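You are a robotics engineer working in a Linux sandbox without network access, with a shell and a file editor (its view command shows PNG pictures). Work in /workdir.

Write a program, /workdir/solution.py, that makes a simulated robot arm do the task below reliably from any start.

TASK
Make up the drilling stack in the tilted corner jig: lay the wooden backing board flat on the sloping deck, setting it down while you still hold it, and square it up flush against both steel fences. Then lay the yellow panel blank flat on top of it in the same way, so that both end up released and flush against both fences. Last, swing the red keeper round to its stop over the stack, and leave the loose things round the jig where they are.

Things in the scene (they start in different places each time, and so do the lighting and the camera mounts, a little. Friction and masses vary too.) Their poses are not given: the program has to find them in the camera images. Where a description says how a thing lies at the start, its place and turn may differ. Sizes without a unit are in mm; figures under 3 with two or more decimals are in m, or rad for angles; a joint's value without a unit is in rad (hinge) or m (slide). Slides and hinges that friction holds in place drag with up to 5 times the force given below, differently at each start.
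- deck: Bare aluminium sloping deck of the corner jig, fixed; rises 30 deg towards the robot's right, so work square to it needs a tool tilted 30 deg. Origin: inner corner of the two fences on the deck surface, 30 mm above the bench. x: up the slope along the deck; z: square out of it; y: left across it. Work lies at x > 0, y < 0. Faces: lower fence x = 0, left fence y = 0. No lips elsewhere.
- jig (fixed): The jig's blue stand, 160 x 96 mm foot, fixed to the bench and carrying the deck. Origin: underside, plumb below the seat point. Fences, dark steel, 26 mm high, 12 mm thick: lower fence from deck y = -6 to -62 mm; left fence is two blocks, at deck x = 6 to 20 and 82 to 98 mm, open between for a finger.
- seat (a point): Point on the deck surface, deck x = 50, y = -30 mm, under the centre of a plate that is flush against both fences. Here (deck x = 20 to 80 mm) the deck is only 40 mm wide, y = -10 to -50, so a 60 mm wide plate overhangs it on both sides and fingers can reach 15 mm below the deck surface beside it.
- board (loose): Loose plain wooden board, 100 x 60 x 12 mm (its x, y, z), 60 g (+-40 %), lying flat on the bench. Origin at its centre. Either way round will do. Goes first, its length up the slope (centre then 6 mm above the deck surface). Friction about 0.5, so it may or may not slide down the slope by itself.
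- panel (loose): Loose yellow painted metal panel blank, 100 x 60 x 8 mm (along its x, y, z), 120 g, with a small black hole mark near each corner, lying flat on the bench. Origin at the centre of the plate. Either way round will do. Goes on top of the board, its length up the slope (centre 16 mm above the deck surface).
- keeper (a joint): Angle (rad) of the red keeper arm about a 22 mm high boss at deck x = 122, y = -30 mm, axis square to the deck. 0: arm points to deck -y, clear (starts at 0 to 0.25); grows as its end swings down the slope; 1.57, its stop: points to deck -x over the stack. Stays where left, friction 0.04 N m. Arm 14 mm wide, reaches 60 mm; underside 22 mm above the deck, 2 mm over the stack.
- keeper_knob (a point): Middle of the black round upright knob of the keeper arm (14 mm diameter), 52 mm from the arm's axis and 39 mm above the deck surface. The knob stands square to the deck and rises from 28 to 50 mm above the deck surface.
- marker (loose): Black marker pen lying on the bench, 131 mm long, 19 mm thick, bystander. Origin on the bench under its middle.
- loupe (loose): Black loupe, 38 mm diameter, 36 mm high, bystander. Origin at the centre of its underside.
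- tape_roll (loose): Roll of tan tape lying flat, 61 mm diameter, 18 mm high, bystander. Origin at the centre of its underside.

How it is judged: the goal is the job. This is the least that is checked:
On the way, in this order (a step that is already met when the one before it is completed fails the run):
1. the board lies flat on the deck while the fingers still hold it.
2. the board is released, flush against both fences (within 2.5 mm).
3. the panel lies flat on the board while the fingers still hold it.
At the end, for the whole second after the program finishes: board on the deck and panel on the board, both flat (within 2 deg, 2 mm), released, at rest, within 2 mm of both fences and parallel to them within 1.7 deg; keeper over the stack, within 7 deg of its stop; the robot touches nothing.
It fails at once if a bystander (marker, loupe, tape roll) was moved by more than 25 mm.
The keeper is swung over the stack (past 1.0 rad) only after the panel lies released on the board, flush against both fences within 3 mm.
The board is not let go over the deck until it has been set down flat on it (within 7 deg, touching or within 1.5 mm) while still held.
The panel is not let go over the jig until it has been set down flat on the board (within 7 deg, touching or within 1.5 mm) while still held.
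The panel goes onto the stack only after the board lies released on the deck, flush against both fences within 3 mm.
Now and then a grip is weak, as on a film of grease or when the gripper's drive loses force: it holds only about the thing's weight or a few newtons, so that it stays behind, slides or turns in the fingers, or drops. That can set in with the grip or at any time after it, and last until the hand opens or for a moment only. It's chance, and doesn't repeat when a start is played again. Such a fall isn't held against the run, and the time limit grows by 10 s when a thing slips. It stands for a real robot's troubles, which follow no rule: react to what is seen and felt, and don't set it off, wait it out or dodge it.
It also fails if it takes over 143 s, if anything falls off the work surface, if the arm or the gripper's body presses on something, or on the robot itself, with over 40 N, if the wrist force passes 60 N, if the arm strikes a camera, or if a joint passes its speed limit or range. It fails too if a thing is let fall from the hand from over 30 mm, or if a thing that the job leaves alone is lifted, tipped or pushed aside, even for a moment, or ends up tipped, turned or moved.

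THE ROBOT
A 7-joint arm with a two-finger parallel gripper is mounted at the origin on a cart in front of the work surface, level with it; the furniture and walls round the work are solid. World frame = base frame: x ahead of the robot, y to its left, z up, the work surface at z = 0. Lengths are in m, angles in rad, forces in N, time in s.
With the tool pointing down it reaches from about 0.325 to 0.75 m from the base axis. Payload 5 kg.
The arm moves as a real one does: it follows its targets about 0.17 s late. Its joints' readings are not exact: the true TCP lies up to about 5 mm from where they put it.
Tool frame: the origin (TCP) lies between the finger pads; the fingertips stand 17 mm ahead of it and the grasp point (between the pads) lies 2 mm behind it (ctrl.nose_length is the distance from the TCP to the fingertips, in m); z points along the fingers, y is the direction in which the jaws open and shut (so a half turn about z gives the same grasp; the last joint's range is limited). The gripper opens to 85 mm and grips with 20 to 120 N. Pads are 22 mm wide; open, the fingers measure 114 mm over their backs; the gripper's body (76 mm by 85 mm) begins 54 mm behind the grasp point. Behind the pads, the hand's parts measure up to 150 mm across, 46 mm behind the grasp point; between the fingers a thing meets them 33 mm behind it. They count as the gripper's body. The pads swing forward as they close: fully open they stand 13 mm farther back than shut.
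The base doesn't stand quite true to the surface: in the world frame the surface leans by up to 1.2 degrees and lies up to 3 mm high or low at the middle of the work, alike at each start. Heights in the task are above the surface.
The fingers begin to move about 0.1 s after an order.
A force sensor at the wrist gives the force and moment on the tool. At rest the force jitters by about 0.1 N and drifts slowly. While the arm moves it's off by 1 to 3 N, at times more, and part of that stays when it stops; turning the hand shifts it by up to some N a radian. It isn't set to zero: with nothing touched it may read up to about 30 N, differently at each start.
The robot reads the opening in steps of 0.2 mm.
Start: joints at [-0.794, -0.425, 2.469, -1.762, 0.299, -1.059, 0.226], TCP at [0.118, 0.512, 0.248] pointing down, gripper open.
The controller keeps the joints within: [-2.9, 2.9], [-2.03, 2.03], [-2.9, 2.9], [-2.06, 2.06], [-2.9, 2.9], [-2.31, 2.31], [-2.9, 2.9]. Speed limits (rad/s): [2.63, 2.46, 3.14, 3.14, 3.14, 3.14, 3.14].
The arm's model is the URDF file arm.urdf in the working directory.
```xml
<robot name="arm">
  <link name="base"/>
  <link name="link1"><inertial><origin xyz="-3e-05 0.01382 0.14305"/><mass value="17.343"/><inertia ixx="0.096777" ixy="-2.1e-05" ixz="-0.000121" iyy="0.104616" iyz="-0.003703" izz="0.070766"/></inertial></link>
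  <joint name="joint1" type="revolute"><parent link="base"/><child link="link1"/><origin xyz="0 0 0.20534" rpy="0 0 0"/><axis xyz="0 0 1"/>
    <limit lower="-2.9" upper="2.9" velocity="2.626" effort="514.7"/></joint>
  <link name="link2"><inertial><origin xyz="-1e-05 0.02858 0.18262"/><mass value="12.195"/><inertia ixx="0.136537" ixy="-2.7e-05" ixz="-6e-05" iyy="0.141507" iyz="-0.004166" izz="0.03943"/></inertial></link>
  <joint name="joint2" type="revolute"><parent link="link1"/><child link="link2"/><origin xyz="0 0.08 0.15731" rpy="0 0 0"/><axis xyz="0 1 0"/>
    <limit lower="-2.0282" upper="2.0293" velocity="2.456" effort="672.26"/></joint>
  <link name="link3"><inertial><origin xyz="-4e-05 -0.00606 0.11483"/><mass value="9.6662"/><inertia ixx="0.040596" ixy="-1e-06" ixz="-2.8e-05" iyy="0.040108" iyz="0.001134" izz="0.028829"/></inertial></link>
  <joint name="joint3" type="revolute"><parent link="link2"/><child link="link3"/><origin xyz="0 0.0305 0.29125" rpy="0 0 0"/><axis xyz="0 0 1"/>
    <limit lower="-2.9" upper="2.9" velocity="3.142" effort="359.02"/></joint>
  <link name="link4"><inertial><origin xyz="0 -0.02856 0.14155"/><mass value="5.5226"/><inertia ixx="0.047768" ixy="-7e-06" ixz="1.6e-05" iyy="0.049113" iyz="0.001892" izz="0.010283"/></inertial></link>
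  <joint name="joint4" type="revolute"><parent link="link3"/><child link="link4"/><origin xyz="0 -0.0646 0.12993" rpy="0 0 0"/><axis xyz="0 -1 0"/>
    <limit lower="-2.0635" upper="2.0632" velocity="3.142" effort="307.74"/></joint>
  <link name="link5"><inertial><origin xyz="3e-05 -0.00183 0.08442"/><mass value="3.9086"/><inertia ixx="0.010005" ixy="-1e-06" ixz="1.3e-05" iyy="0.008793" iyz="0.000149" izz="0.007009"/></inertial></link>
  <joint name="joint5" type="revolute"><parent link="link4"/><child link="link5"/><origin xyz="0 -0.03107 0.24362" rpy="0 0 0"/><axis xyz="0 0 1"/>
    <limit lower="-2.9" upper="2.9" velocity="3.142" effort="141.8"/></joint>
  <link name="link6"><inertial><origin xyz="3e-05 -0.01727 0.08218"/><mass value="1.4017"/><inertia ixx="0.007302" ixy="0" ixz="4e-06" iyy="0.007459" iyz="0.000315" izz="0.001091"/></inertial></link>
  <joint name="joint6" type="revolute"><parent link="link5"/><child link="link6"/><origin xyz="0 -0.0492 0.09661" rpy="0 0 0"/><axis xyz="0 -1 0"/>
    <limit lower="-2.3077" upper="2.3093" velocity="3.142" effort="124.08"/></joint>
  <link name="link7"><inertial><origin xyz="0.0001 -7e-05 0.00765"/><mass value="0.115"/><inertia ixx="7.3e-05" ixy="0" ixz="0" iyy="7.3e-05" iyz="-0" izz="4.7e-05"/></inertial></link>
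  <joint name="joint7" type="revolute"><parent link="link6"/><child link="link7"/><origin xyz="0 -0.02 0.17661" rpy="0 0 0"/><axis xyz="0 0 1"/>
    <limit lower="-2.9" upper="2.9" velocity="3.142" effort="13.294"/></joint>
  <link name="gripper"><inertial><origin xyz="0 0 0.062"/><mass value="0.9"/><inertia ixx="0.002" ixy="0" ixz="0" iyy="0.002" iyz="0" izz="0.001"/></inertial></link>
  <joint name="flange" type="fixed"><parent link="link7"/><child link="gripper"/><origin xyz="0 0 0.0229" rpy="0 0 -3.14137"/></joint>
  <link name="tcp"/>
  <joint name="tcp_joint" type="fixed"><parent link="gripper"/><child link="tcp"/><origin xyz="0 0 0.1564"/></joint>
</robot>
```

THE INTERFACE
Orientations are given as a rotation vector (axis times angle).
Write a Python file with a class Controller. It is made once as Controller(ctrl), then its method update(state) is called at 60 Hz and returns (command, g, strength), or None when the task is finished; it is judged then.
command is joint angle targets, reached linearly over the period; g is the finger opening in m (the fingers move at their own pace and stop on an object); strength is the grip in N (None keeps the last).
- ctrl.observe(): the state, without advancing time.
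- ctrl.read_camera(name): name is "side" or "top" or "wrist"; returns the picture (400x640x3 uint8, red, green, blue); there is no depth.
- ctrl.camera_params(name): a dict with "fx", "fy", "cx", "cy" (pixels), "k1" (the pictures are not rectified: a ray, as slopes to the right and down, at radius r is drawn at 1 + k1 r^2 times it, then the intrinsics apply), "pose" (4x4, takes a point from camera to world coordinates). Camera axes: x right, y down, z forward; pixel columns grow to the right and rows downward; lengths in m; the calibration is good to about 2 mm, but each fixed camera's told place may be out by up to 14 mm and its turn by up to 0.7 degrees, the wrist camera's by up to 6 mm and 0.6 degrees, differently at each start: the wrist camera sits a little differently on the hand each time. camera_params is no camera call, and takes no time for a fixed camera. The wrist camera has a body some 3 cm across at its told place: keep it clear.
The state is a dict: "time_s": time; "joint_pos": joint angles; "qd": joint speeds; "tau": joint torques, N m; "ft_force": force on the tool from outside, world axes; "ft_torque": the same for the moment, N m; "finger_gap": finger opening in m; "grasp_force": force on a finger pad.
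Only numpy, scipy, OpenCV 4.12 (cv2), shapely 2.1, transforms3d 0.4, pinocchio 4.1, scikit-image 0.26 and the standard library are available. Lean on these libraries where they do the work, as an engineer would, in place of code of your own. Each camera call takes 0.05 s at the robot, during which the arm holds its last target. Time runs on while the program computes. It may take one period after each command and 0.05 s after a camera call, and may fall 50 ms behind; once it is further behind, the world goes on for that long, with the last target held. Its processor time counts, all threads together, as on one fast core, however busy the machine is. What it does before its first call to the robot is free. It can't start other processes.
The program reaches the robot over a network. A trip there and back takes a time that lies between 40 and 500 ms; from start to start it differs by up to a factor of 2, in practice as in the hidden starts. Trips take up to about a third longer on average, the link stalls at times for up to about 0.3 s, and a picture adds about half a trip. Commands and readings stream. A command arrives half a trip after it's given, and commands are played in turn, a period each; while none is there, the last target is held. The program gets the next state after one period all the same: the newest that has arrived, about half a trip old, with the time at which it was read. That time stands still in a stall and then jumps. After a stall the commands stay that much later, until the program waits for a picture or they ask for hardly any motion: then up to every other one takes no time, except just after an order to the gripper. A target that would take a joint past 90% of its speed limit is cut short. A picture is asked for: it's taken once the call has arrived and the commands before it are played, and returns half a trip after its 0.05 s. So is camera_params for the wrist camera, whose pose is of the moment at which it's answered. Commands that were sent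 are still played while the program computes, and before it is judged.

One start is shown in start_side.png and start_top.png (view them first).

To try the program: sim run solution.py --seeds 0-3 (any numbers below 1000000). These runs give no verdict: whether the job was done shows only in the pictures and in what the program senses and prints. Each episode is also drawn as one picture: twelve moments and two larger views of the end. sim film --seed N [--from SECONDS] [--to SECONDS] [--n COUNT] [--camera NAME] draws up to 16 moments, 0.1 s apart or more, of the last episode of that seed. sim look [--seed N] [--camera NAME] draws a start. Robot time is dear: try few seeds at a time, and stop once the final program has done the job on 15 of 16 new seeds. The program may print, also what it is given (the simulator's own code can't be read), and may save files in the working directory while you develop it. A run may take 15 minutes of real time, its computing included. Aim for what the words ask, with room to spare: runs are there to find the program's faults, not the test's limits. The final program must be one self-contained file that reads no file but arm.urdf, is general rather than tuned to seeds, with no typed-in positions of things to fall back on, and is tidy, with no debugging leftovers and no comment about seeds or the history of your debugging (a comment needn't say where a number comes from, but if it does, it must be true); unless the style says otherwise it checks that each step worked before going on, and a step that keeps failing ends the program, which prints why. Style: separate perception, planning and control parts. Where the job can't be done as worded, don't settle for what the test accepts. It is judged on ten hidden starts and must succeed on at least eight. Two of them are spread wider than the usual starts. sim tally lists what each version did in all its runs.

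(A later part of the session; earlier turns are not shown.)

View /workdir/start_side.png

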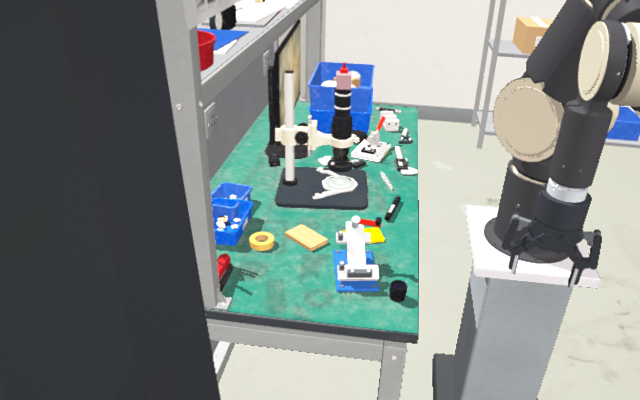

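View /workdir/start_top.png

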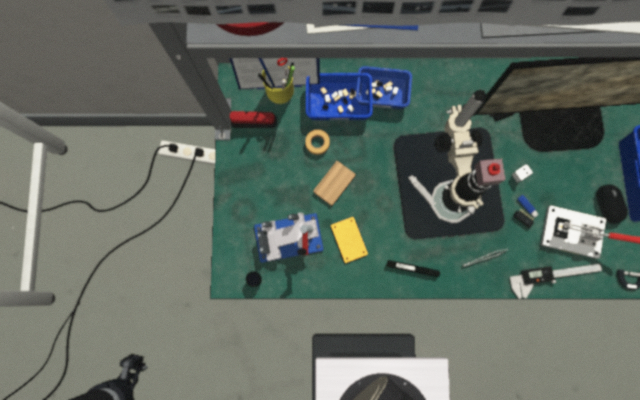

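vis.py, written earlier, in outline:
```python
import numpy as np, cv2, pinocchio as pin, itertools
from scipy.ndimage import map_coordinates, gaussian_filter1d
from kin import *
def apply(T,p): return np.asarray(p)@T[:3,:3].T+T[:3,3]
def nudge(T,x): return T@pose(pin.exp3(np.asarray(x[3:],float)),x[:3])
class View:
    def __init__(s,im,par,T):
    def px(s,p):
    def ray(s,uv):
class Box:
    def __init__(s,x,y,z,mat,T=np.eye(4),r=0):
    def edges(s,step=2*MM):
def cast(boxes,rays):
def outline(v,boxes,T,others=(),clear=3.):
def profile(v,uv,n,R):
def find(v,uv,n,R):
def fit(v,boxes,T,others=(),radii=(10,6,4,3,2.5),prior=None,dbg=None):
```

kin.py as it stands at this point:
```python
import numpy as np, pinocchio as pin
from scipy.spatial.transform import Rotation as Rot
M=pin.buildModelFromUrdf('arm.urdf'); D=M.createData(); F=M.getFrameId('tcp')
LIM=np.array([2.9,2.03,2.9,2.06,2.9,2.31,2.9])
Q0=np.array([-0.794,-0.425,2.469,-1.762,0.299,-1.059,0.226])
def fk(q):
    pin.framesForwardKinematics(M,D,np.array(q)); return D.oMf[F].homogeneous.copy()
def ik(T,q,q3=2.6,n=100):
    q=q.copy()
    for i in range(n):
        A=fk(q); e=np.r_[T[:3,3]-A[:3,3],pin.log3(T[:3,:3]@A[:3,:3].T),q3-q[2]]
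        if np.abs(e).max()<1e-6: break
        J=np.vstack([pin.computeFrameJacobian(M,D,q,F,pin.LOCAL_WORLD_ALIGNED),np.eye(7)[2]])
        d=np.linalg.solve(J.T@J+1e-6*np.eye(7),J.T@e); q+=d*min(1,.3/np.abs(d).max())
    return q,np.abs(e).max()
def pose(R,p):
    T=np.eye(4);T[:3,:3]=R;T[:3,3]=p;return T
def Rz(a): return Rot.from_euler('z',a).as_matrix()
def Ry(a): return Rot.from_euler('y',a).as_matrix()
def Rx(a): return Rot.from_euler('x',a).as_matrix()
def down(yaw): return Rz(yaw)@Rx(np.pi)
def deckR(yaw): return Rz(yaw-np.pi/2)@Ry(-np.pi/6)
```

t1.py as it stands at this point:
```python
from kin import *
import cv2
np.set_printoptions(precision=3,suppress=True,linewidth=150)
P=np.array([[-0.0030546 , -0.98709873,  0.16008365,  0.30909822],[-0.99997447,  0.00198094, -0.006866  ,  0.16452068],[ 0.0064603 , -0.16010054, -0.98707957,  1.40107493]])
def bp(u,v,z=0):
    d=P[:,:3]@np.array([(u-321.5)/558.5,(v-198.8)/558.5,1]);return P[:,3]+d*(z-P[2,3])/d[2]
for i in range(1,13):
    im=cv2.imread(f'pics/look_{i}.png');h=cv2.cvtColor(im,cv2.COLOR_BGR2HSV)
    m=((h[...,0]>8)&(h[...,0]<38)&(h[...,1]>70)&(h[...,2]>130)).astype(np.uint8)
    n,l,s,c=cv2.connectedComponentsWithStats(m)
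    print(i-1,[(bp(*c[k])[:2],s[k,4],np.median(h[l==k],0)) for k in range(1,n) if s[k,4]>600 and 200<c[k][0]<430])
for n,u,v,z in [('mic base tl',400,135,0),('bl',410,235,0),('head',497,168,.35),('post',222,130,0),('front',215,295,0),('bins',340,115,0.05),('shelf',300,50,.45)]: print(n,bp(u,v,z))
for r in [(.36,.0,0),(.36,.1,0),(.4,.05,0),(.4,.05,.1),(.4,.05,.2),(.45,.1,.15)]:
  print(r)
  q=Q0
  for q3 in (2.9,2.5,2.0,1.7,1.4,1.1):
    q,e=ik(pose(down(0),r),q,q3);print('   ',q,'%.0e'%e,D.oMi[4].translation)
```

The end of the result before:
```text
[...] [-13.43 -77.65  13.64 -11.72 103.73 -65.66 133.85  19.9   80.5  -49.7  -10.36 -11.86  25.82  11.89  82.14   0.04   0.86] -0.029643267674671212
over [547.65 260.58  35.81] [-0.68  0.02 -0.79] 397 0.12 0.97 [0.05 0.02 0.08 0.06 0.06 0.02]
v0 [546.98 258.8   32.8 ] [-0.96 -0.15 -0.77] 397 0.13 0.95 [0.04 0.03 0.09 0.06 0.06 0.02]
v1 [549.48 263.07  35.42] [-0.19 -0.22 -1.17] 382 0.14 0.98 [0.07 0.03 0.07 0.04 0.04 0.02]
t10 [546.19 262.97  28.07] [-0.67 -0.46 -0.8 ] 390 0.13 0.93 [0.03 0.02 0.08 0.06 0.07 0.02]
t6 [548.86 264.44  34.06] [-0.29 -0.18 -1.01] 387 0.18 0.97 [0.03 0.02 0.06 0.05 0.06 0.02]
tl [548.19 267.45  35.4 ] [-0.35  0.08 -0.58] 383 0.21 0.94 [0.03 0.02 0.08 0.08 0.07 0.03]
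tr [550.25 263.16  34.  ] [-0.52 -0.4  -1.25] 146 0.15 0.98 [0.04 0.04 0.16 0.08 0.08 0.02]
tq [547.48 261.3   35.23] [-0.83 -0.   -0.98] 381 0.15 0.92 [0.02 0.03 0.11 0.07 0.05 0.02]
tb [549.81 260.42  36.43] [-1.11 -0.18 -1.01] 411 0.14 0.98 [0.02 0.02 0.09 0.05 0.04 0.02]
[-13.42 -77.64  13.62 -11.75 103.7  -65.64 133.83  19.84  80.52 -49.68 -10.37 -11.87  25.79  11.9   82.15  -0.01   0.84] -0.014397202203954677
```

```bash
cd /workdir; cat > t6.py <<'E'
from vis import *
import pickle,sys
from scipy.optimize import least_squares
np.set_printoptions(precision=2,suppress=True,linewidth=170)
log,sh=pickle.load(open('d/p1_558555.pkl','rb'))
S={s['name']:s for s in sh}
Ms=inv(fk(S['start']['st']['joint_pos']))@S['start']['par']['pose']
par=S['pb']['par']
v=View(S['g60']['im'],par,None)
un=lambda uv,o,k=2.5:(np.array(uv,float)+.5)/k-.5+o
def bp(uv,T):
    d=v.ray(uv)@T[:3,:3].T;return (T[:3,3]+d*((.011-T[0,3])/d[:,0])[:,None])*1e3
print(bp(un([(168,387),(199,387),(135,522),(176,526),(620,382),(655,382),(710,515),(751,515)],(200,120)),Ms))
print(bp(un([(365,370),(399,370),(381,495),(426,497),(419,370),(452,370),(452,497),(494,496)],(200,120)),Ms))
names=['pb','g74','g60','g30','g0']
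def pts(p,gap,tip):
    P=[];Dd=[]
    for s in(1,-1):
        for y in p[:2]:
            for z in np.arange(2,32,1.): P.append((11,s*(gap/2+y),tip-z));Dd.append((0,0,1))
        for u in np.linspace(.25,.75,8): P.append((11,s*(gap/2+p[0]+u*(p[1]-p[0])),tip));Dd.append((0,1,0))
    return np.array(P)*MM,np.array(Dd)*MM
x=np.r_[np.zeros(6),1.3,7.5,4,8.5,12,16.3];x[:3]=[float(a) for a in sys.argv[1:4]]
def un_(x): return inv(nudge(Ms,np.zeros(6)))@pose(pin.exp3(x[3:6]/57.3),x[:3]*MM),x[6:8],np.r_[x[8:],17]
for R in (8,5,3,2.5):
    T,p,tips=un_(x);O=[];ims=[]
    for nm,tip in zip(names,tips):
        v=View(S[nm]['im'],par,None);P,Dd=pts(p,S[nm]['st']['finger_gap']*1e3,tip)
        uv=v.px(apply(T,P));t=v.px(apply(T,P+Dd))-uv;t/=np.linalg.norm(t,axis=1,keepdims=True);n=t[:,::-1]*[1,-1]
        o,ok=find(v,uv,n,R);O.append((uv+n*o[:,None],n,ok))
    def res(x):
        T,p,tips=un_(x)
        return np.concatenate([((v.px(apply(T,pts(p,S[nm]['st']['finger_gap']*1e3,tip)[0]))-tg)*n).sum(1)*ok for nm,tip,(tg,n,ok) in zip(names,tips,O)])
    r=least_squares(res,x,loss='cauchy',f_scale=.4);x=r.x;print(x,np.median(np.abs(r.fun)))
rr=r.fun.reshape(5,-1)
ims=[draw(View(S[nm]['im'],par,None),dict(tg=o[0],r=q),3)[700:,500:1700] for nm,o,q in zip(names,O,rr)]
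cv2.imwrite('m.png',np.vstack(ims[:3]+ims[4:]))
E
python t6.py 0 0 0
```

View /workdir/m.png

```text
[[ 11.   -33.73   0.89]
 [ 11.   -29.27   0.93]
 [ 11.   -33.69 -31.22]
 [ 11.   -28.94 -31.91]
 [ 11.    31.96   1.99]
 [ 11.    37.13   1.88]
 [ 11.    32.46 -30.66]
 [ 11.    37.28 -30.85]]
[[ 11.    -5.06   6.22]
 [ 11.     0.     6.19]
 [ 11.    -5.32 -25.83]
 [ 11.    -0.03 -26.29]
 [ 11.     2.98   6.17]
 [ 11.     7.91   6.13]
 [ 11.     3.05 -26.33]
 [ 11.     8.06 -26.2 ]]
[ 222.15  -34.16 2392.93  -37.97  -74.25   46.87   -4.37  -52.84  118.74  118.26  114.13   85.64] 0.18491245397441247
[  577.24   -32.41 11512.4   -122.57  -127.81     4.26    10.17    19.64  6537.55   118.26 11656.93 11682.68] 0.0
[ 2357.96   114.23 11247.36  -126.12  -116.21    14.47   -26.09   -26.53  6537.55   118.26 11641.64 11660.09] 0.0
[ 5259.98   156.51 10127.26  -114.53  -110.14    29.23   -29.3    -29.43  6537.55   118.26 11580.68 11622.13] 0.0
```

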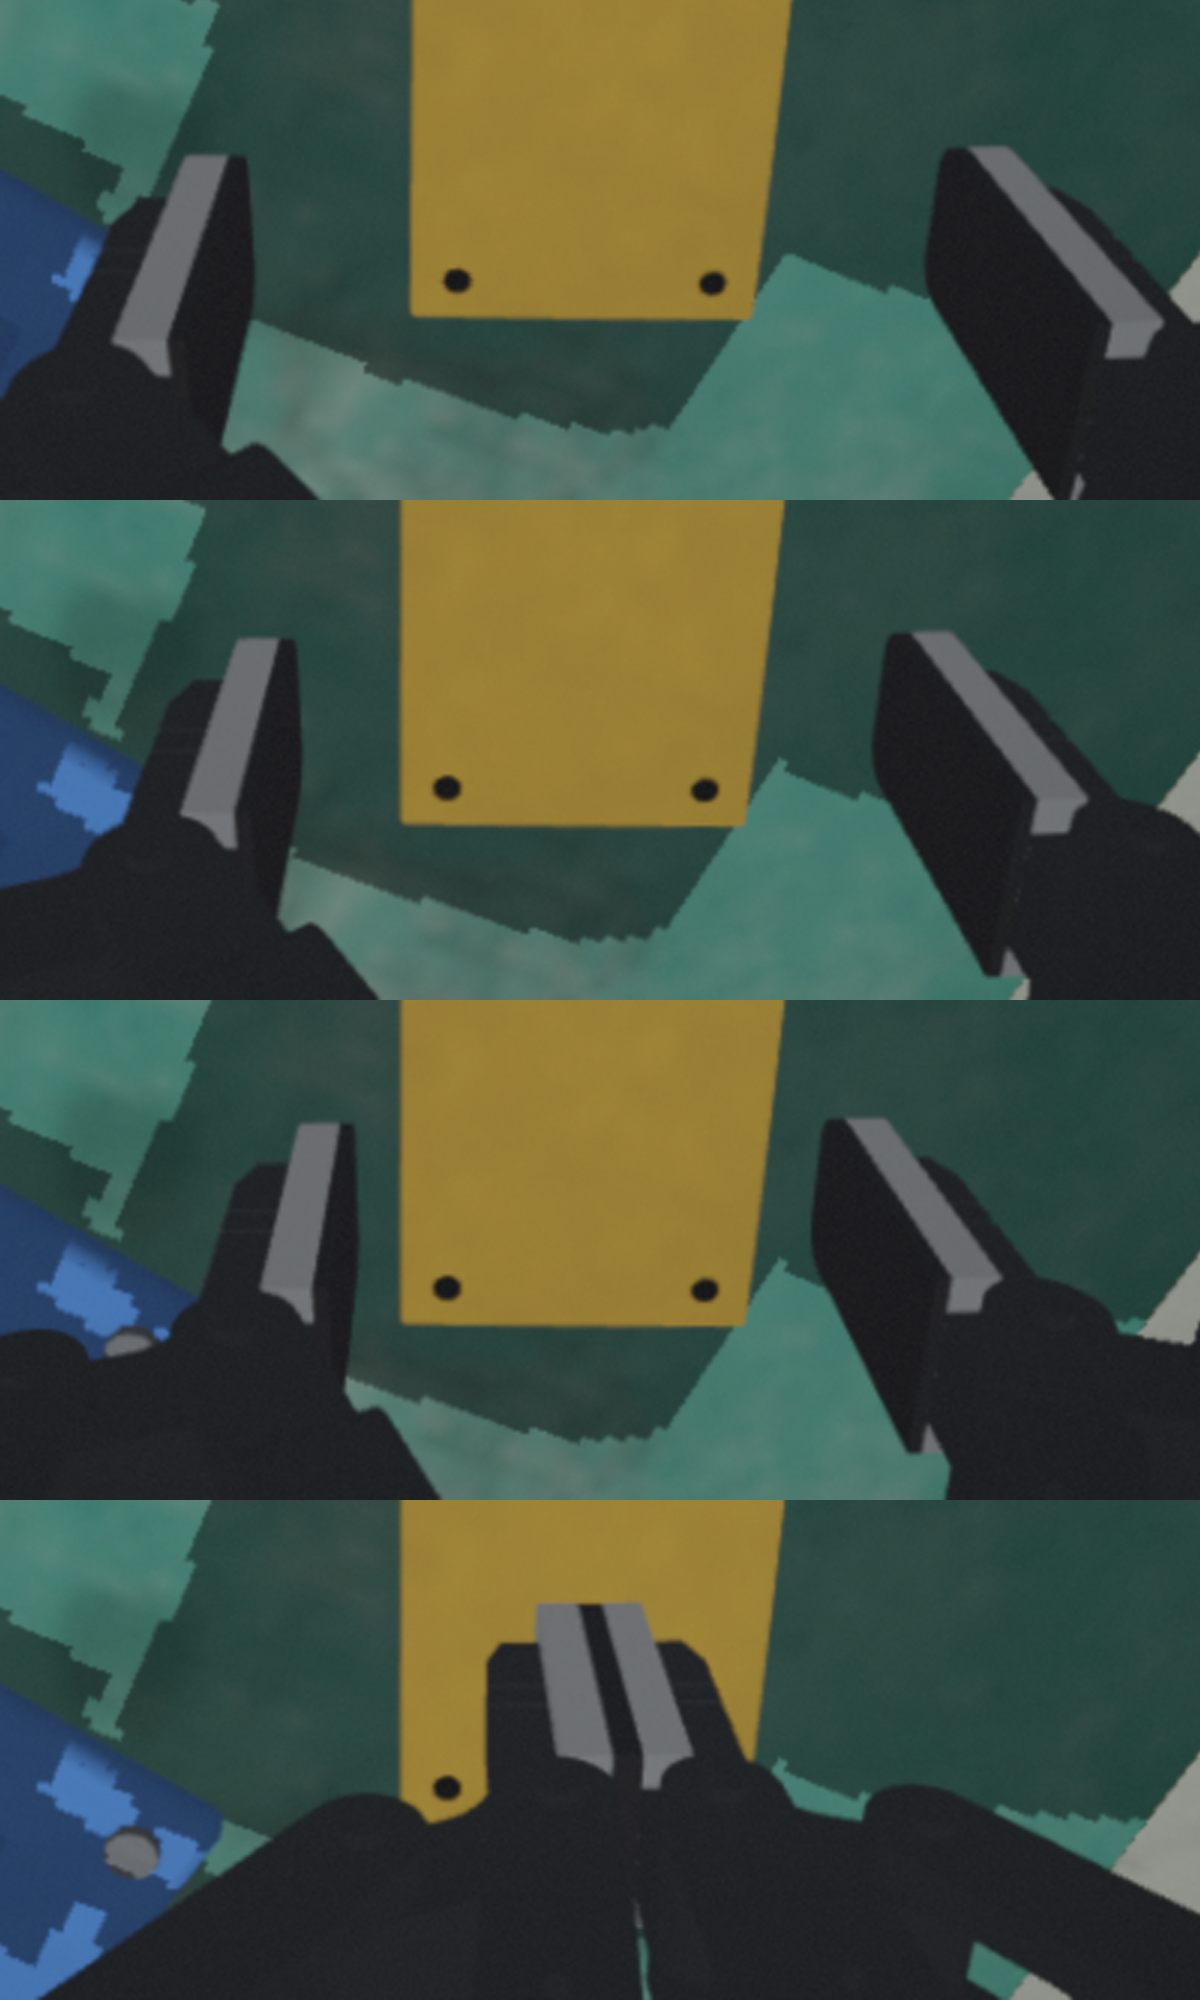

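```bash
cd /workdir; python - <<'E'
s=open('t6.py').read()
s=s.replace("np.r_[x[8:],17]","np.r_[x[8:],TIP]").replace("np.arange(2,32,1.)","np.arange(3,30,1.)")
s=s.replace("for R in (8,5,3,2.5):","""TIP=13.;x[6:]=[1.5,6.5,0,4.5,8,12.3]
U=np.vstack([un([(168,387),(199,387),(135,522),(176,526),(620,382),(655,382),(710,515),(751,515)],(200,120)),un([(365,370),(399,370),(381,495),(426,497),(419,370),(452,370),(452,497),(494,496)],(200,120))])
def corners(g,t): return [(11,y,z) for ys in((-g-6.5,-g-1.5),(g+1.5,g+6.5)) for z in(t,t-33.5) for y in ys]
X=np.array(corners(30,8.3)+corners(0,13))*MM
x[:3]=least_squares(lambda a:(v.px(apply(un_(np.r_[a,x[3:]])[0],X))-U).ravel(),x[:3]).x;print(x)
for R in (5,4,3,2.5):""")
s+='''
T=un_(x)[0];Mt=inv(T);print('mount',(Mt[:3,3]-Ms[:3,3])*1e3)
panel=[Box((-50,50),(-30,30),(-4,4),3,r=.5)]
def fingers(gap): return [Box((-14,14),(s*(gap/2-1),s*(gap/2+22)),(-30,18),-1) for s in(1,-1)]+[Box((-20,20),(s*(gap/2-12),s*(gap/2+35)),(-80,-28),-1) for s in(1,-1)]
for nm in ['pa','pb','g74','g60']:
    s=S[nm];v=View(s['im'],par,fk(s['st']['joint_pos'])@Mt);d={}
    X=v.T@fit(v,panel,inv(v.T)@pose(Rz(-1.13),(.422,.077,.004)),[(b,T) for b in fingers(s['st']['finger_gap']*1e3)],radii=(35,25,15,8,4,3,2.5),dbg=d)
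    print(nm,X[:3,3]*1e3,np.degrees(pin.log3(X[:3,:3]@Rz(1.13))),np.median(np.abs(d['r'])),d['frac'],d['sd']*[1e3,1e3,1e3,57,57,57])
'''
open('t6.py','w').write(s)
E
python t6.py 0 0 0
```

```text
[[ 11.   -33.73   0.89]
 [ 11.   -29.27   0.93]
 [ 11.   -33.69 -31.22]
 [ 11.   -28.94 -31.91]
 [ 11.    31.96   1.99]
 [ 11.    37.13   1.88]
 [ 11.    32.46 -30.66]
 [ 11.    37.28 -30.85]]
[[ 11.    -5.06   6.22]
 [ 11.     0.     6.19]
 [ 11.    -5.32 -25.83]
 [ 11.    -0.03 -26.29]
 [ 11.     2.98   6.17]
 [ 11.     7.91   6.13]
 [ 11.     3.05 -26.33]
 [ 11.     8.06 -26.2 ]]
[-1.92  1.99 -3.13  0.    0.    0.    1.5   6.5   0.    4.5   8.   12.3 ]
[-1.98  2.   -2.61  0.47 -0.13 -0.16  1.63  6.6   0.18  4.15  7.89 12.58] 0.0795093121206602
[-1.99  2.   -2.6   0.47 -0.13 -0.16  1.63  6.6   0.18  4.15  7.9  12.59] 0.0741792660425066
[-1.99  2.   -2.6   0.48 -0.14 -0.16  1.63  6.6   0.18  4.15  7.9  12.59] 0.07463024335400084
[-1.99  2.   -2.59  0.47 -0.14 -0.16  1.63  6.6   0.17  4.15  7.9  12.59] 0.07241243496792098
mount [ 1.74 -2.79  2.54]
pa [417.09  74.55   7.01] [-0.3   0.34 -1.25] 0.07022725042840355 1.0 [0.04 0.03 0.17 0.26 0.18 0.04]
pb [415.78  74.23   5.4 ] [-0.54  0.47 -1.18] 0.06588198659455867 1.0 [0.03 0.02 0.09 0.14 0.08 0.03]
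g74 [417.25  75.06   7.32] [-0.43  0.26 -1.15] 0.08281795568284972 1.0 [0.03 0.02 0.08 0.14 0.08 0.03]
g60 [417.27  75.04   7.38] [-0.4   0.18 -1.17] 0.07021815432081688 1.0 [0.03 0.02 0.09 0.17 0.08 0.03]
```

```bash
cd /workdir; cat > t7.py <<'E'
from kin import *
np.set_printoptions(precision=2,suppress=True,linewidth=170)
Q1=np.array([.6,.9,0,-1.3,0,-1.2,2.])
for yaw in (-.5,-.3,0,.45):
  for p in [(.40,.2),(.40,.37),(.5,.3),(.58,.2),(.6,.33),(.63,.37)]:
    out=[]
    for q3 in np.arange(-1.2,1.61,.2):
      ok=True
      for h in (.02,.09):
        T=pose(deckR(yaw),(*p,.055))@pose(down(0),(0,0,h));q,e=ik(T,Q1,q3)
        ok&=e<1e-5 and (LIM-np.abs(q)).min()>.03 and q[3]<-.3
      out.append('%4.1f'%q[6] if ok else '   .')
    print(yaw,p,' '.join(out))
E
python t7.py
```

```text
-0.5 (0.4, 0.2)  2.3  2.4  2.5  2.6  2.7  2.8    .    .    .    .    .    .    .    .    .
-0.5 (0.4, 0.37)    .    .    .    .    .    .    .    .    .    .    .    .    .    .    .
-0.5 (0.5, 0.3)    .    .    .    .    .    .    .    .    .    .    .    .    .    .    .
-0.5 (0.58, 0.2)    .    .    .    .    .    .    .    .    .    .    .    .    .    .    .
-0.5 (0.6, 0.33)    .    .    .    .    .    .    .    .    .    .    .    .    .    .    .
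-0.5 (0.63, 0.37)    .    .    .    .    .    .    .    .    .    .    .    .    .    .    .
-0.3 (0.4, 0.2)  2.1  2.2  2.3  2.4  2.5  2.7  2.8    .    .    .    .    .    .    .    .
-0.3 (0.4, 0.37)    .    .    .    .    .  2.8  2.8    .    .    .    .    .    .    .    .
-0.3 (0.5, 0.3)    .    .    .    .    .    .    .    .    .    .    .    .    .    .    .
-0.3 (0.58, 0.2)    .    .    .    .    .    .    .    .    .  2.6  2.7    .    .    .    .
-0.3 (0.6, 0.33)    .    .    .    .    .    .    .    .    .    .    .    .    .    .    .
-0.3 (0.63, 0.37)    .    .    .    .    .    .    .    .    .    .    .    .    .    .    .
0 (0.4, 0.2)  1.9  2.0  2.1  2.3  2.4  2.5  2.6  2.7    .    .    .    .    .    .    .
0 (0.4, 0.37)  2.3  2.3  2.4  2.4  2.5  2.6  2.6  2.7  2.8    .    .    .    .    .    .
0 (0.5, 0.3)  2.1  2.2  2.2  2.3  2.3  2.4  2.5  2.6  2.6  2.7    .    .    .    .    .
0 (0.58, 0.2)  2.0  2.0  2.1  2.1  2.2  2.3  2.3  2.4  2.5  2.6  2.6  2.7  2.8    .    .
0 (0.6, 0.33)    .    .    .    .    .    .    .    .    .    .    .    .    .    .    .
0 (0.63, 0.37)    .    .    .    .    .    .    .    .    .    .    .    .    .    .    .
0.45 (0.4, 0.2)  1.5  1.7  1.8  2.0  2.2  2.4  2.5  2.6    .    .    .    .    .    .    .
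0.45 (0.4, 0.37)  1.8  1.9  2.0  2.1  2.2  2.3  2.4  2.5  2.6  2.7  2.8    .    .    .    .
0.45 (0.5, 0.3)  1.7  1.8  1.9  2.0  2.1  2.2  2.3  2.4  2.5  2.6  2.6  2.7  2.8    .    .
0.45 (0.58, 0.2)  1.5  1.6  1.7  1.8  1.9  2.1  2.2  2.3  2.4  2.4  2.5  2.6  2.6  2.7  2.7
0.45 (0.6, 0.33)  1.8  1.8  1.9  1.9  2.0  2.0  2.1  2.2  2.2  2.3  2.4  2.4  2.5  2.5  2.5
0.45 (0.63, 0.37)    .    .    .    .    .    .    .    .    .    .    .    .    .    .    .
```

```bash
cd /workdir; cat > t7.py <<'E'
from kin import *
np.set_printoptions(precision=2,suppress=True,linewidth=170)
for Q1,rg in ((np.array([.6,.9,0,-1.3,0,-1.2,-.5]),np.arange(-1.2,2.61,.2)),(np.array([-1.9,-1.2,2.5,-1,0.3,-1.2,-.5]),np.arange(1.2,2.91,.2))):
 print(' '*17,' '.join('%4.1f'%a for a in rg))
 for yaw in (-.4,0,.4):
  for p in [(.40,.2),(.5,.3),(.58,.33),(.6,.35),(.63,.37)]:
    out=[]
    for q3 in rg:
      ok=True
      for h in (.02,.07):
        T=pose(deckR(yaw),(*p,.055))@pose(down(np.pi),(0,0,h));q,e=ik(T,Q1,q3)
        ok&=e<1e-5 and (LIM-np.abs(q)).min()>.03 and q[3]<-.1
      out.append('%4.1f'%q[3] if ok else '   .')
    print('%4.1f %-12s'%(yaw,p),' '.join(out))
for q3 in (0.6,1,1.4,1.8):
  q,e=ik(pose(deckR(0),(.58,.33,.055))@pose(down(np.pi),(0,0,.02)),np.array([.6,.9,0,-1.3,0,-1.2,-.5]),q3);print(q,[D.oMi[i].translation for i in (3,4,5,6)])
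E
python t7.py
```

```text
                  -1.2 -1.0 -0.8 -0.6 -0.4 -0.2 -0.0  0.2  0.4  0.6  0.8  1.0  1.2  1.4  1.6  1.8  2.0  2.2  2.4  2.6
-0.4 (0.4, 0.2)   -0.9 -0.9 -1.0 -1.0 -1.1 -1.2 -1.3 -1.3 -1.4 -1.5 -1.6 -1.6 -1.7 -1.7 -1.8 -1.8    .    .    .    .
-0.4 (0.5, 0.3)      .    .    .    .    .    .    .    .    . -0.5 -0.6 -0.7 -0.8 -0.9 -0.9    .    .    .    .    .
-0.4 (0.58, 0.33)    .    .    .    .    .    .    .    .    .    .    .    .    .    .    .    .    .    .    .    .
-0.4 (0.6, 0.35)     .    .    .    .    .    .    .    .    .    .    .    .    .    .    .    .    .    .    .    .
-0.4 (0.63, 0.37)    .    .    .    .    .    .    .    .    .    .    .    .    .    .    .    .    .    .    .    .
 0.0 (0.4, 0.2)   -1.1 -1.2 -1.2 -1.3 -1.3 -1.4 -1.5 -1.6 -1.7 -1.7 -1.8 -1.9 -1.9 -1.9    .    .    .    .    .    .
 0.0 (0.5, 0.3)   -0.5 -0.5 -0.5 -0.5 -0.6 -0.7 -0.8 -0.9 -0.9 -1.0 -1.1 -1.2 -1.3 -1.3 -1.3    .    .    .    .    .
 0.0 (0.58, 0.33)    .    .    .    .    .    .    .    .    .    .    .    .    .    .    .    .    .    .    .    .
 0.0 (0.6, 0.35)     .    .    .    .    .    .    .    .    .    .    .    .    .    .    .    .    .    .    .    .
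 0.0 (0.63, 0.37)    .    .    .    .    .    .    .    .    .    .    .    .    .    .    .    .    .    .    .    .
 0.4 (0.4, 0.2)   -1.4 -1.4 -1.5 -1.6 -1.6 -1.7 -1.8 -1.9 -1.9    .    .    .    .    .    .    .    .    .    .    .
 0.4 (0.5, 0.3)   -0.8 -0.9 -0.9 -1.0 -1.0 -1.1 -1.2 -1.3 -1.4 -1.4 -1.5 -1.6 -1.6 -1.7 -1.7    .    .    .    .    .
 0.4 (0.58, 0.33) -0.4 -0.4 -0.5 -0.5 -0.6 -0.6 -0.7 -0.8 -0.9 -1.0 -1.1 -1.2 -1.2 -1.3 -1.3 -1.3    .    .    .    .
 0.4 (0.6, 0.35)  -0.2 -0.2 -0.2 -0.2 -0.3 -0.3 -0.4 -0.5 -0.6 -0.7 -0.8 -0.9 -1.0 -1.0 -1.0 -1.0 -0.9 -0.8    .    .
 0.4 (0.63, 0.37)    .    .    .    .    .    .    .    .    .    .    .    .    .    .    .    .    .    .    .    .
                   1.2  1.4  1.6  1.8  2.0  2.2  2.4  2.6  2.8
-0.4 (0.4, 0.2)      . -1.4 -1.4 -1.4 -1.5 -1.5 -1.5 -1.5 -1.5
-0.4 (0.5, 0.3)   -0.4 -0.5 -0.6 -0.6 -0.7 -0.7 -0.7 -0.7 -0.7
-0.4 (0.58, 0.33)    .    .    .    .    .    .    .    .    .
-0.4 (0.6, 0.35)     .    .    .    .    .    .    .    .    .
-0.4 (0.63, 0.37)    .    .    .    .    .    .    .    .    .
 0.0 (0.4, 0.2)      . -1.6 -1.6 -1.6 -1.7 -1.7 -1.7 -1.8 -1.8
 0.0 (0.5, 0.3)   -0.9 -0.9 -1.0 -1.0 -1.0 -1.1 -1.1 -1.1 -1.1
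 0.0 (0.58, 0.33)    .    .    .    . -0.3 -0.3 -0.4 -0.4 -0.4
 0.0 (0.6, 0.35)     .    .    .    .    .    .    .    .    .
 0.0 (0.63, 0.37)    .    .    .    .    .    .    .    .    .
 0.4 (0.4, 0.2)      .    . -1.8 -1.9 -1.9 -2.0    .    .    .
 0.4 (0.5, 0.3)   -1.2 -1.3 -1.3 -1.3 -1.4 -1.4 -1.5 -1.5 -1.5
 0.4 (0.58, 0.33) -0.8 -0.9 -0.9 -1.0 -1.0 -1.0 -1.1 -1.1 -1.1
 0.4 (0.6, 0.35)  -0.6 -0.6 -0.7 -0.8 -0.8 -0.8 -0.9 -0.9 -0.9
 0.4 (0.63, 0.37)    .    . -0.2 -0.4 -0.4 -0.5 -0.5 -0.6 -0.6
[ 0.69  1.38  0.6  -0.34 -0.93 -1.88 -0.73] [array([0.16, 0.25, 0.44]), array([0.3 , 0.29, 0.45]), array([0.46, 0.47, 0.38]), array([0.55, 0.52, 0.37])]
[ 0.53  1.33  1.   -0.56 -1.25 -1.93 -0.62] [array([0.19, 0.24, 0.43]), array([0.33, 0.28, 0.41]), array([0.47, 0.47, 0.37]), array([0.56, 0.53, 0.37])]
[ 0.37  1.37  1.4  -0.75 -1.57 -2.06 -0.53] [array([0.23, 0.21, 0.42]), array([0.36, 0.25, 0.38]), array([0.48, 0.46, 0.36]), array([0.56, 0.53, 0.38])]
[ 0.33  1.51  1.8  -0.72 -2.02 -2.21 -0.65] [array([0.24, 0.2 , 0.38]), array([0.36, 0.26, 0.32]), array([0.48, 0.47, 0.34]), array([0.56, 0.53, 0.37])]
```

```bash
cd /workdir; cat > solution.py <<'E'
"""Makes up the drilling stack in the tilted corner jig and closes the keeper.

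The top camera gives rough places. The wrist camera, calibrated on the finger pads, gives
exact ones by fitting box models to edges. The last millimetres are felt with the force sensor.

Parts: models, perception, planning, control, task. Poses are 4x4 matrices in metres;
the sizes in the models are written in millimetres.
"""
import itertools
from dataclasses import dataclass

import cv2
import numpy as np
import pinocchio as pin
from numpy.linalg import inv, norm
from scipy.interpolate import CubicSpline
from scipy.ndimage import uniform_filter1d

MM = 1e-3
DEG = np.pi / 180
DT = 1 / 60


class Failure(Exception):
    """The job can't go on."""


class Retry(Exception):
    """A step didn't work, but it can be tried again."""


# ------------------------------------------------------------------ geometry

def pose(rotation=np.eye(3), position=(0, 0, 0)):
    T = np.eye(4)
    T[:3, :3], T[:3, 3] = rotation, position
    return T


def shift(x=0.0, y=0.0, z=0.0):
    return pose(position=(x, y, z))


def turn(axis, angle):
    return pose(pin.exp3(np.eye(3)['xyz'.index(axis)] * angle))


def nudge(T, step):
    """T moved by (translation, rotation vector) in its own frame."""
    return T @ pose(pin.exp3(step[3:]), step[:3])


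def difference(A, B):
    """The step that nudges A to B."""
    D = inv(A) @ B
    return np.r_[D[:3, 3], pin.log3(D[:3, :3])]


def apply(T, points):
    return np.asarray(points) @ T[:3, :3].T + T[:3, 3]


def unit(v):
    return v / (norm(v, axis=-1, keepdims=True) + 1e-12)


def angle_between(a, b):
    return np.arccos(np.clip(unit(a) @ unit(b), -1, 1))


def frame_on(normal, origin):
    """A frame whose z is the given normal, turned from the world's as little as can be."""
    return pose(pin.Quaternion.FromTwoVectors(UP, np.asarray(normal, float)).matrix(), origin)


UP = np.array([0.0, 0.0, 1.0])
FLIP = turn('x', np.pi)
HALF_TURN = turn('z', np.pi)


# -------------------------------------------------------------------- models

HIDDEN, BENCH, ALUMINIUM, STEEL, WOOD, YELLOW, RUBBER, BLUE = range(-1, 7)


class Box:
    """A box given by its ranges in mm. Edges next to HIDDEN boxes are not measured."""

    def __init__(self, x, y, z, material=HIDDEN, frame=np.eye(4), rounding=0.0):
        ranges = np.array([x, y, z], float) * MM
        self.half = np.abs(ranges[:, 1] - ranges[:, 0]) / 2
        self.pose = frame @ shift(*ranges.mean(1))
        self.material = material
        self.rounding = rounding * MM

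    def corners(self):
        return apply(self.pose, np.array(list(itertools.product((-1, 1), repeat=3))) * self.half)

    def edges(self, step=2 * MM):
        """Points along the edges, the edges' directions and their outward diagonals."""
        rows = []
        for axis in range(3):
            count = max(1, int(2 * self.half[axis] / step))
            along = (np.arange(count) + 0.5) / count * 2 - 1
            for signs in itertools.product((-1, 1), repeat=2):
                outward = np.tile(np.roll((0, *signs), axis), (count, 1))
                direction = np.tile(np.eye(3)[axis], (count, 1))
                rows.append(((outward + direction * along[:, None]) * self.half, direction, outward))
        points, directions, outwards = (np.vstack(part) for part in zip(*rows))
        R = self.pose[:3, :3]
        return apply(self.pose, points), directions @ R.T, outwards @ R.T

    def surface(self, step):
        axes = [np.linspace(-1, 1, int(2 * h / step) + 2) for h in self.half]
        grid = np.stack(np.meshgrid(*axes), -1).reshape(-1, 3)
        return apply(self.pose, grid[np.abs(grid).max(1) == 1] * self.half)

    def distance(self, points):
        """Signed distance of points from the box."""
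        excess = np.abs(apply(inv(self.pose), points)) - self.half
        return norm(np.maximum(excess, 0), axis=1) + np.minimum(excess.max(1), 0)


def placed(boxes, T):
    """A scene is a list of (box, pose of the box's model)."""
    return [(box, T) for box in boxes]


SLOPE = 30 * DEG
SEAT = np.array([50, -30, 0]) * MM
DECK_ON_FOOT = shift(-SEAT[0] * np.cos(SLOPE), -SEAT[1], 30 * MM) @ turn('y', -SLOPE)
FOOT_IN_DECK = inv(DECK_ON_FOOT)
KEEPER_AXIS = shift(122 * MM, -30 * MM)
KEEPER_STOP = 1.57
KNOB_RADIUS, KNOB_ARM = 7 * MM, 52 * MM

# The deck's outline is as the wrist camera sees it, just inside its shaded edges.
JIG = [
    Box((-13.4, 19.85), (-77.65, 13.65), (-11.75, 0), ALUMINIUM),
    Box((80.5, 103.7), (-65.65, 13.65), (-11.75, 0), ALUMINIUM),
    Box((0, 133.8), (-49.7, -10.35), (-11.75, 0), ALUMINIUM),
    Box((-12, 0), (-62, -6), (0, 26), STEEL, rounding=1),
    Box((6, 20), (0, 12), (0, 26), STEEL, rounding=1),
    Box((82, 98), (0, 12), (0, 26), STEEL, rounding=1),
    Box((111, 133), (-41, -19), (0, 33)),
]
STAND = [
    Box((-80, 80), (-48, 48), (0, 8), BLUE, FOOT_IN_DECK),
    Box((-40, -15), (-18, 18), (8, 24), BLUE, FOOT_IN_DECK),
    Box((20, 55), (-18, 18), (8, 60), BLUE, FOOT_IN_DECK),
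]


def keeper_frame(angle):
    """Frame on the keeper's axis, in the deck's frame; the arm points along its -y."""
    return KEEPER_AXIS @ turn('z', -angle)


def keeper_boxes(angle):
    frame = keeper_frame(angle)
    return [Box((-9, 9), (-62, 0), (21.5, 30), frame=frame), Box((-9, 9), (-61, -43), (22, 51), frame=frame)]


PLATE_LENGTH, PLATE_WIDTH = 100 * MM, 60 * MM


class Plate:
    """A loose plate and what is known of it."""

    def __init__(self, name, material, thickness, base, tip_height):
        self.name, self.material = name, material
        self.thickness = thickness * MM
        self.tip_height = tip_height * MM  # of the fingertips over its underside when gripped
        self.box = Box((-50, 50), (-30, 30), (-thickness / 2, thickness / 2), material, rounding=0.5)
        self.seat = shift(SEAT[0], SEAT[1], (base + thickness / 2) * MM)  # in the deck's frame
        self.pose = None  # where it lies; None when held or lost
        self.home = None  # where it lay at the start


def tip_reach(gap):
    """How far the fingertips stand ahead of the TCP at a given opening."""
    return np.interp(gap / MM, (0, 30, 60, 74, 85), (17, 16.6, 11.9, 8.15, 4.17)) * MM


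def finger_boxes(gap):
    tip, inner = tip_reach(gap) / MM, gap / 2 / MM
    boxes = []
    for side in (1, -1):
        boxes += [Box((-11, 11), (side * inner, side * (inner + 8)), (tip - 38, tip), RUBBER),
                  Box((-9, 9), (side * (inner + 4), side * (inner + 15)), (tip - 50, tip - 7)),
                  Box((-19, 19), (side * (inner - 8), side * (inner + 33)), (-100, tip - 54))]
    return boxes


def pad_strip_edges(gap):
    """Points and directions of the edges of the grey strips on the pads' sides (tool frame)."""
    inner, outer = gap / 2 + 1.63 * MM, gap / 2 + 6.6 * MM
    end = tip_reach(gap) - 3.5 * MM
    long_edges = [(11 * MM, side * y, end - back) for side in (1, -1) for y in (inner, outer)
                  for back in np.linspace(3, 29, 14) * MM]
    end_edges = [(11 * MM, side * y, end) for side in (1, -1)
                 for y in np.linspace(inner + 1.2 * MM, outer - 1.2 * MM, 8)]
    directions = [(0, 0, 1)] * len(long_edges) + [(0, 1, 0)] * len(end_edges)
    return np.array(long_edges + end_edges), np.array(directions, float)


def hand_points(gap, mount):
    """Points on the skin of the hand and of its camera, in the tool frame."""
    bulk = [Box((-38, 38), (-43, 43), (-160, -56)), Box((-18, 18), (-18, 18), (-18, 18), frame=mount)]
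    return np.vstack([box.surface(6 * MM) for box in finger_boxes(gap)] + [box.surface(12 * MM) for box in bulk])


# ---------------------------------------------------------------- perception

class View:
    """A picture, its camera's calibration and, for the wrist camera, the state of the hand."""

    GAMMA = 2.2

    def __init__(self, image, params, camera, tool=None, gap=None):
        self.image, self.camera, self.tool, self.gap = image, camera, tool, gap
        self.focal = np.array([params['fx'], params['fy']])
        self.centre = np.array([params['cx'], params['cy']])
        self.k1 = params['k1']
        self.size = np.array(image.shape[1::-1])
        self.linear = cv2.LUT(image, np.linspace(0, 1, 256, dtype=np.float32) ** self.GAMMA)
        self.log = cv2.split(np.log(cv2.GaussianBlur(image, (3, 3), 0).astype(np.float32) + 4))

    def project(self, points):
        """Pixels of points given in the world."""
        local = apply(inv(self.camera), points)
        slopes = local[..., :2] / np.maximum(local[..., 2:], 1 * MM)
        radius2 = np.minimum((slopes ** 2).sum(-1, keepdims=True), 2)
        return slopes * (1 + self.k1 * radius2) * self.focal + self.centre

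    def rays(self, pixels):
        drawn = slopes = (pixels - self.centre) / self.focal
        for _ in range(6):
            slopes = drawn / (1 + self.k1 * (slopes ** 2).sum(-1, keepdims=True))
        return unit(np.c_[slopes, np.ones(len(slopes))]) @ self.camera[:3, :3].T

    def on_plane(self, pixels, plane):
        """Where the pixels' rays meet the xy plane of a frame, in that frame."""
        eye, rays = apply(inv(plane), self.camera[:3, 3]), self.rays(pixels) @ plane[:3, :3]
        return eye[:2] - rays[:, :2] * eye[2] / rays[:, 2:]

    def inside(self, pixels, margin=0):
        return ((pixels >= margin) & (pixels <= self.size - 1 - margin)).all(-1)

    def lookup(self, layer, pixels):
        index = np.clip(np.round(pixels), 0, self.size - 1).astype(int)
        return layer[index[..., 1], index[..., 0]]

    def fingers(self):
        return [] if self.tool is None else placed(finger_boxes(self.gap), self.tool)

    def mask(self, material):
        """Pixels of a material, told mostly by colour ratios, which shadows hardly change."""
        r, g, b = self.log
        warm = (r - b > 0.27) & (r - g > -0.15) & (r - g < 0.55) & (r > np.log(45))
        grey = (np.abs(r - g) < 0.14) & (np.abs(b - g) < 0.2)
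        return {WOOD: warm & (g - b < 0.62), YELLOW: warm & (g - b >= 0.62),
                ALUMINIUM: grey & (g > np.log(85)), STEEL: grey & (g < np.log(105)),
                BLUE: (b - g > 0.22) & (b - r > 0.45), BENCH: (g - r > 0.07) & (g - b > -0.12)}[material]

    def red(self):
        r, g, b = self.log
        return (r - g > 0.7) & (r - b > 0.7)

    def cast(self, scene, pixels):
        """Distance to and material of the first box that each pixel's ray meets."""
        rays = self.rays(pixels)
        depth, material = np.full(len(rays), np.inf), np.full(len(rays), BENCH)
        for box, T in scene:
            to_box = inv(T @ box.pose)
            eye, local = apply(to_box, self.camera[:3, 3])[:, None], to_box[:3, :3] @ rays.T + 1e-12
            low, high = (-box.half[:, None] - eye) / local, (box.half[:, None] - eye) / local
            enter, leave = np.minimum(low, high).max(0), np.maximum(low, high).min(0)
            hit = (enter < leave) & (enter > 0) & (enter < depth)
            depth[hit], material[hit] = enter[hit], box.material
        return depth, material

    def sees(self, scene, points):
        pixels = self.project(points)
        unhidden = self.cast(scene, pixels)[0] > norm(points - self.camera[:3, 3], axis=1) - 0.5 * MM
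        return self.inside(pixels, 5) & unhidden

    def edge_normals(self, points, directions):
        return unit(self.project(points + directions * MM) - self.project(points))[:, ::-1] * (1, -1)

    def find_edges(self, pixels, normals, radius):
        """The strongest change of colour along each normal, and whether it is strong enough."""
        steps = np.arange(-radius - 3, radius + 3.01, 0.5)
        grid = (pixels[:, None] + steps[:, None] * normals[:, None]).astype(np.float32)
        colour = cv2.remap(self.linear, grid, None, cv2.INTER_LINEAR, borderMode=cv2.BORDER_REPLICATE)
        log = np.log(colour ** (1 / self.GAMMA) + 0.03)
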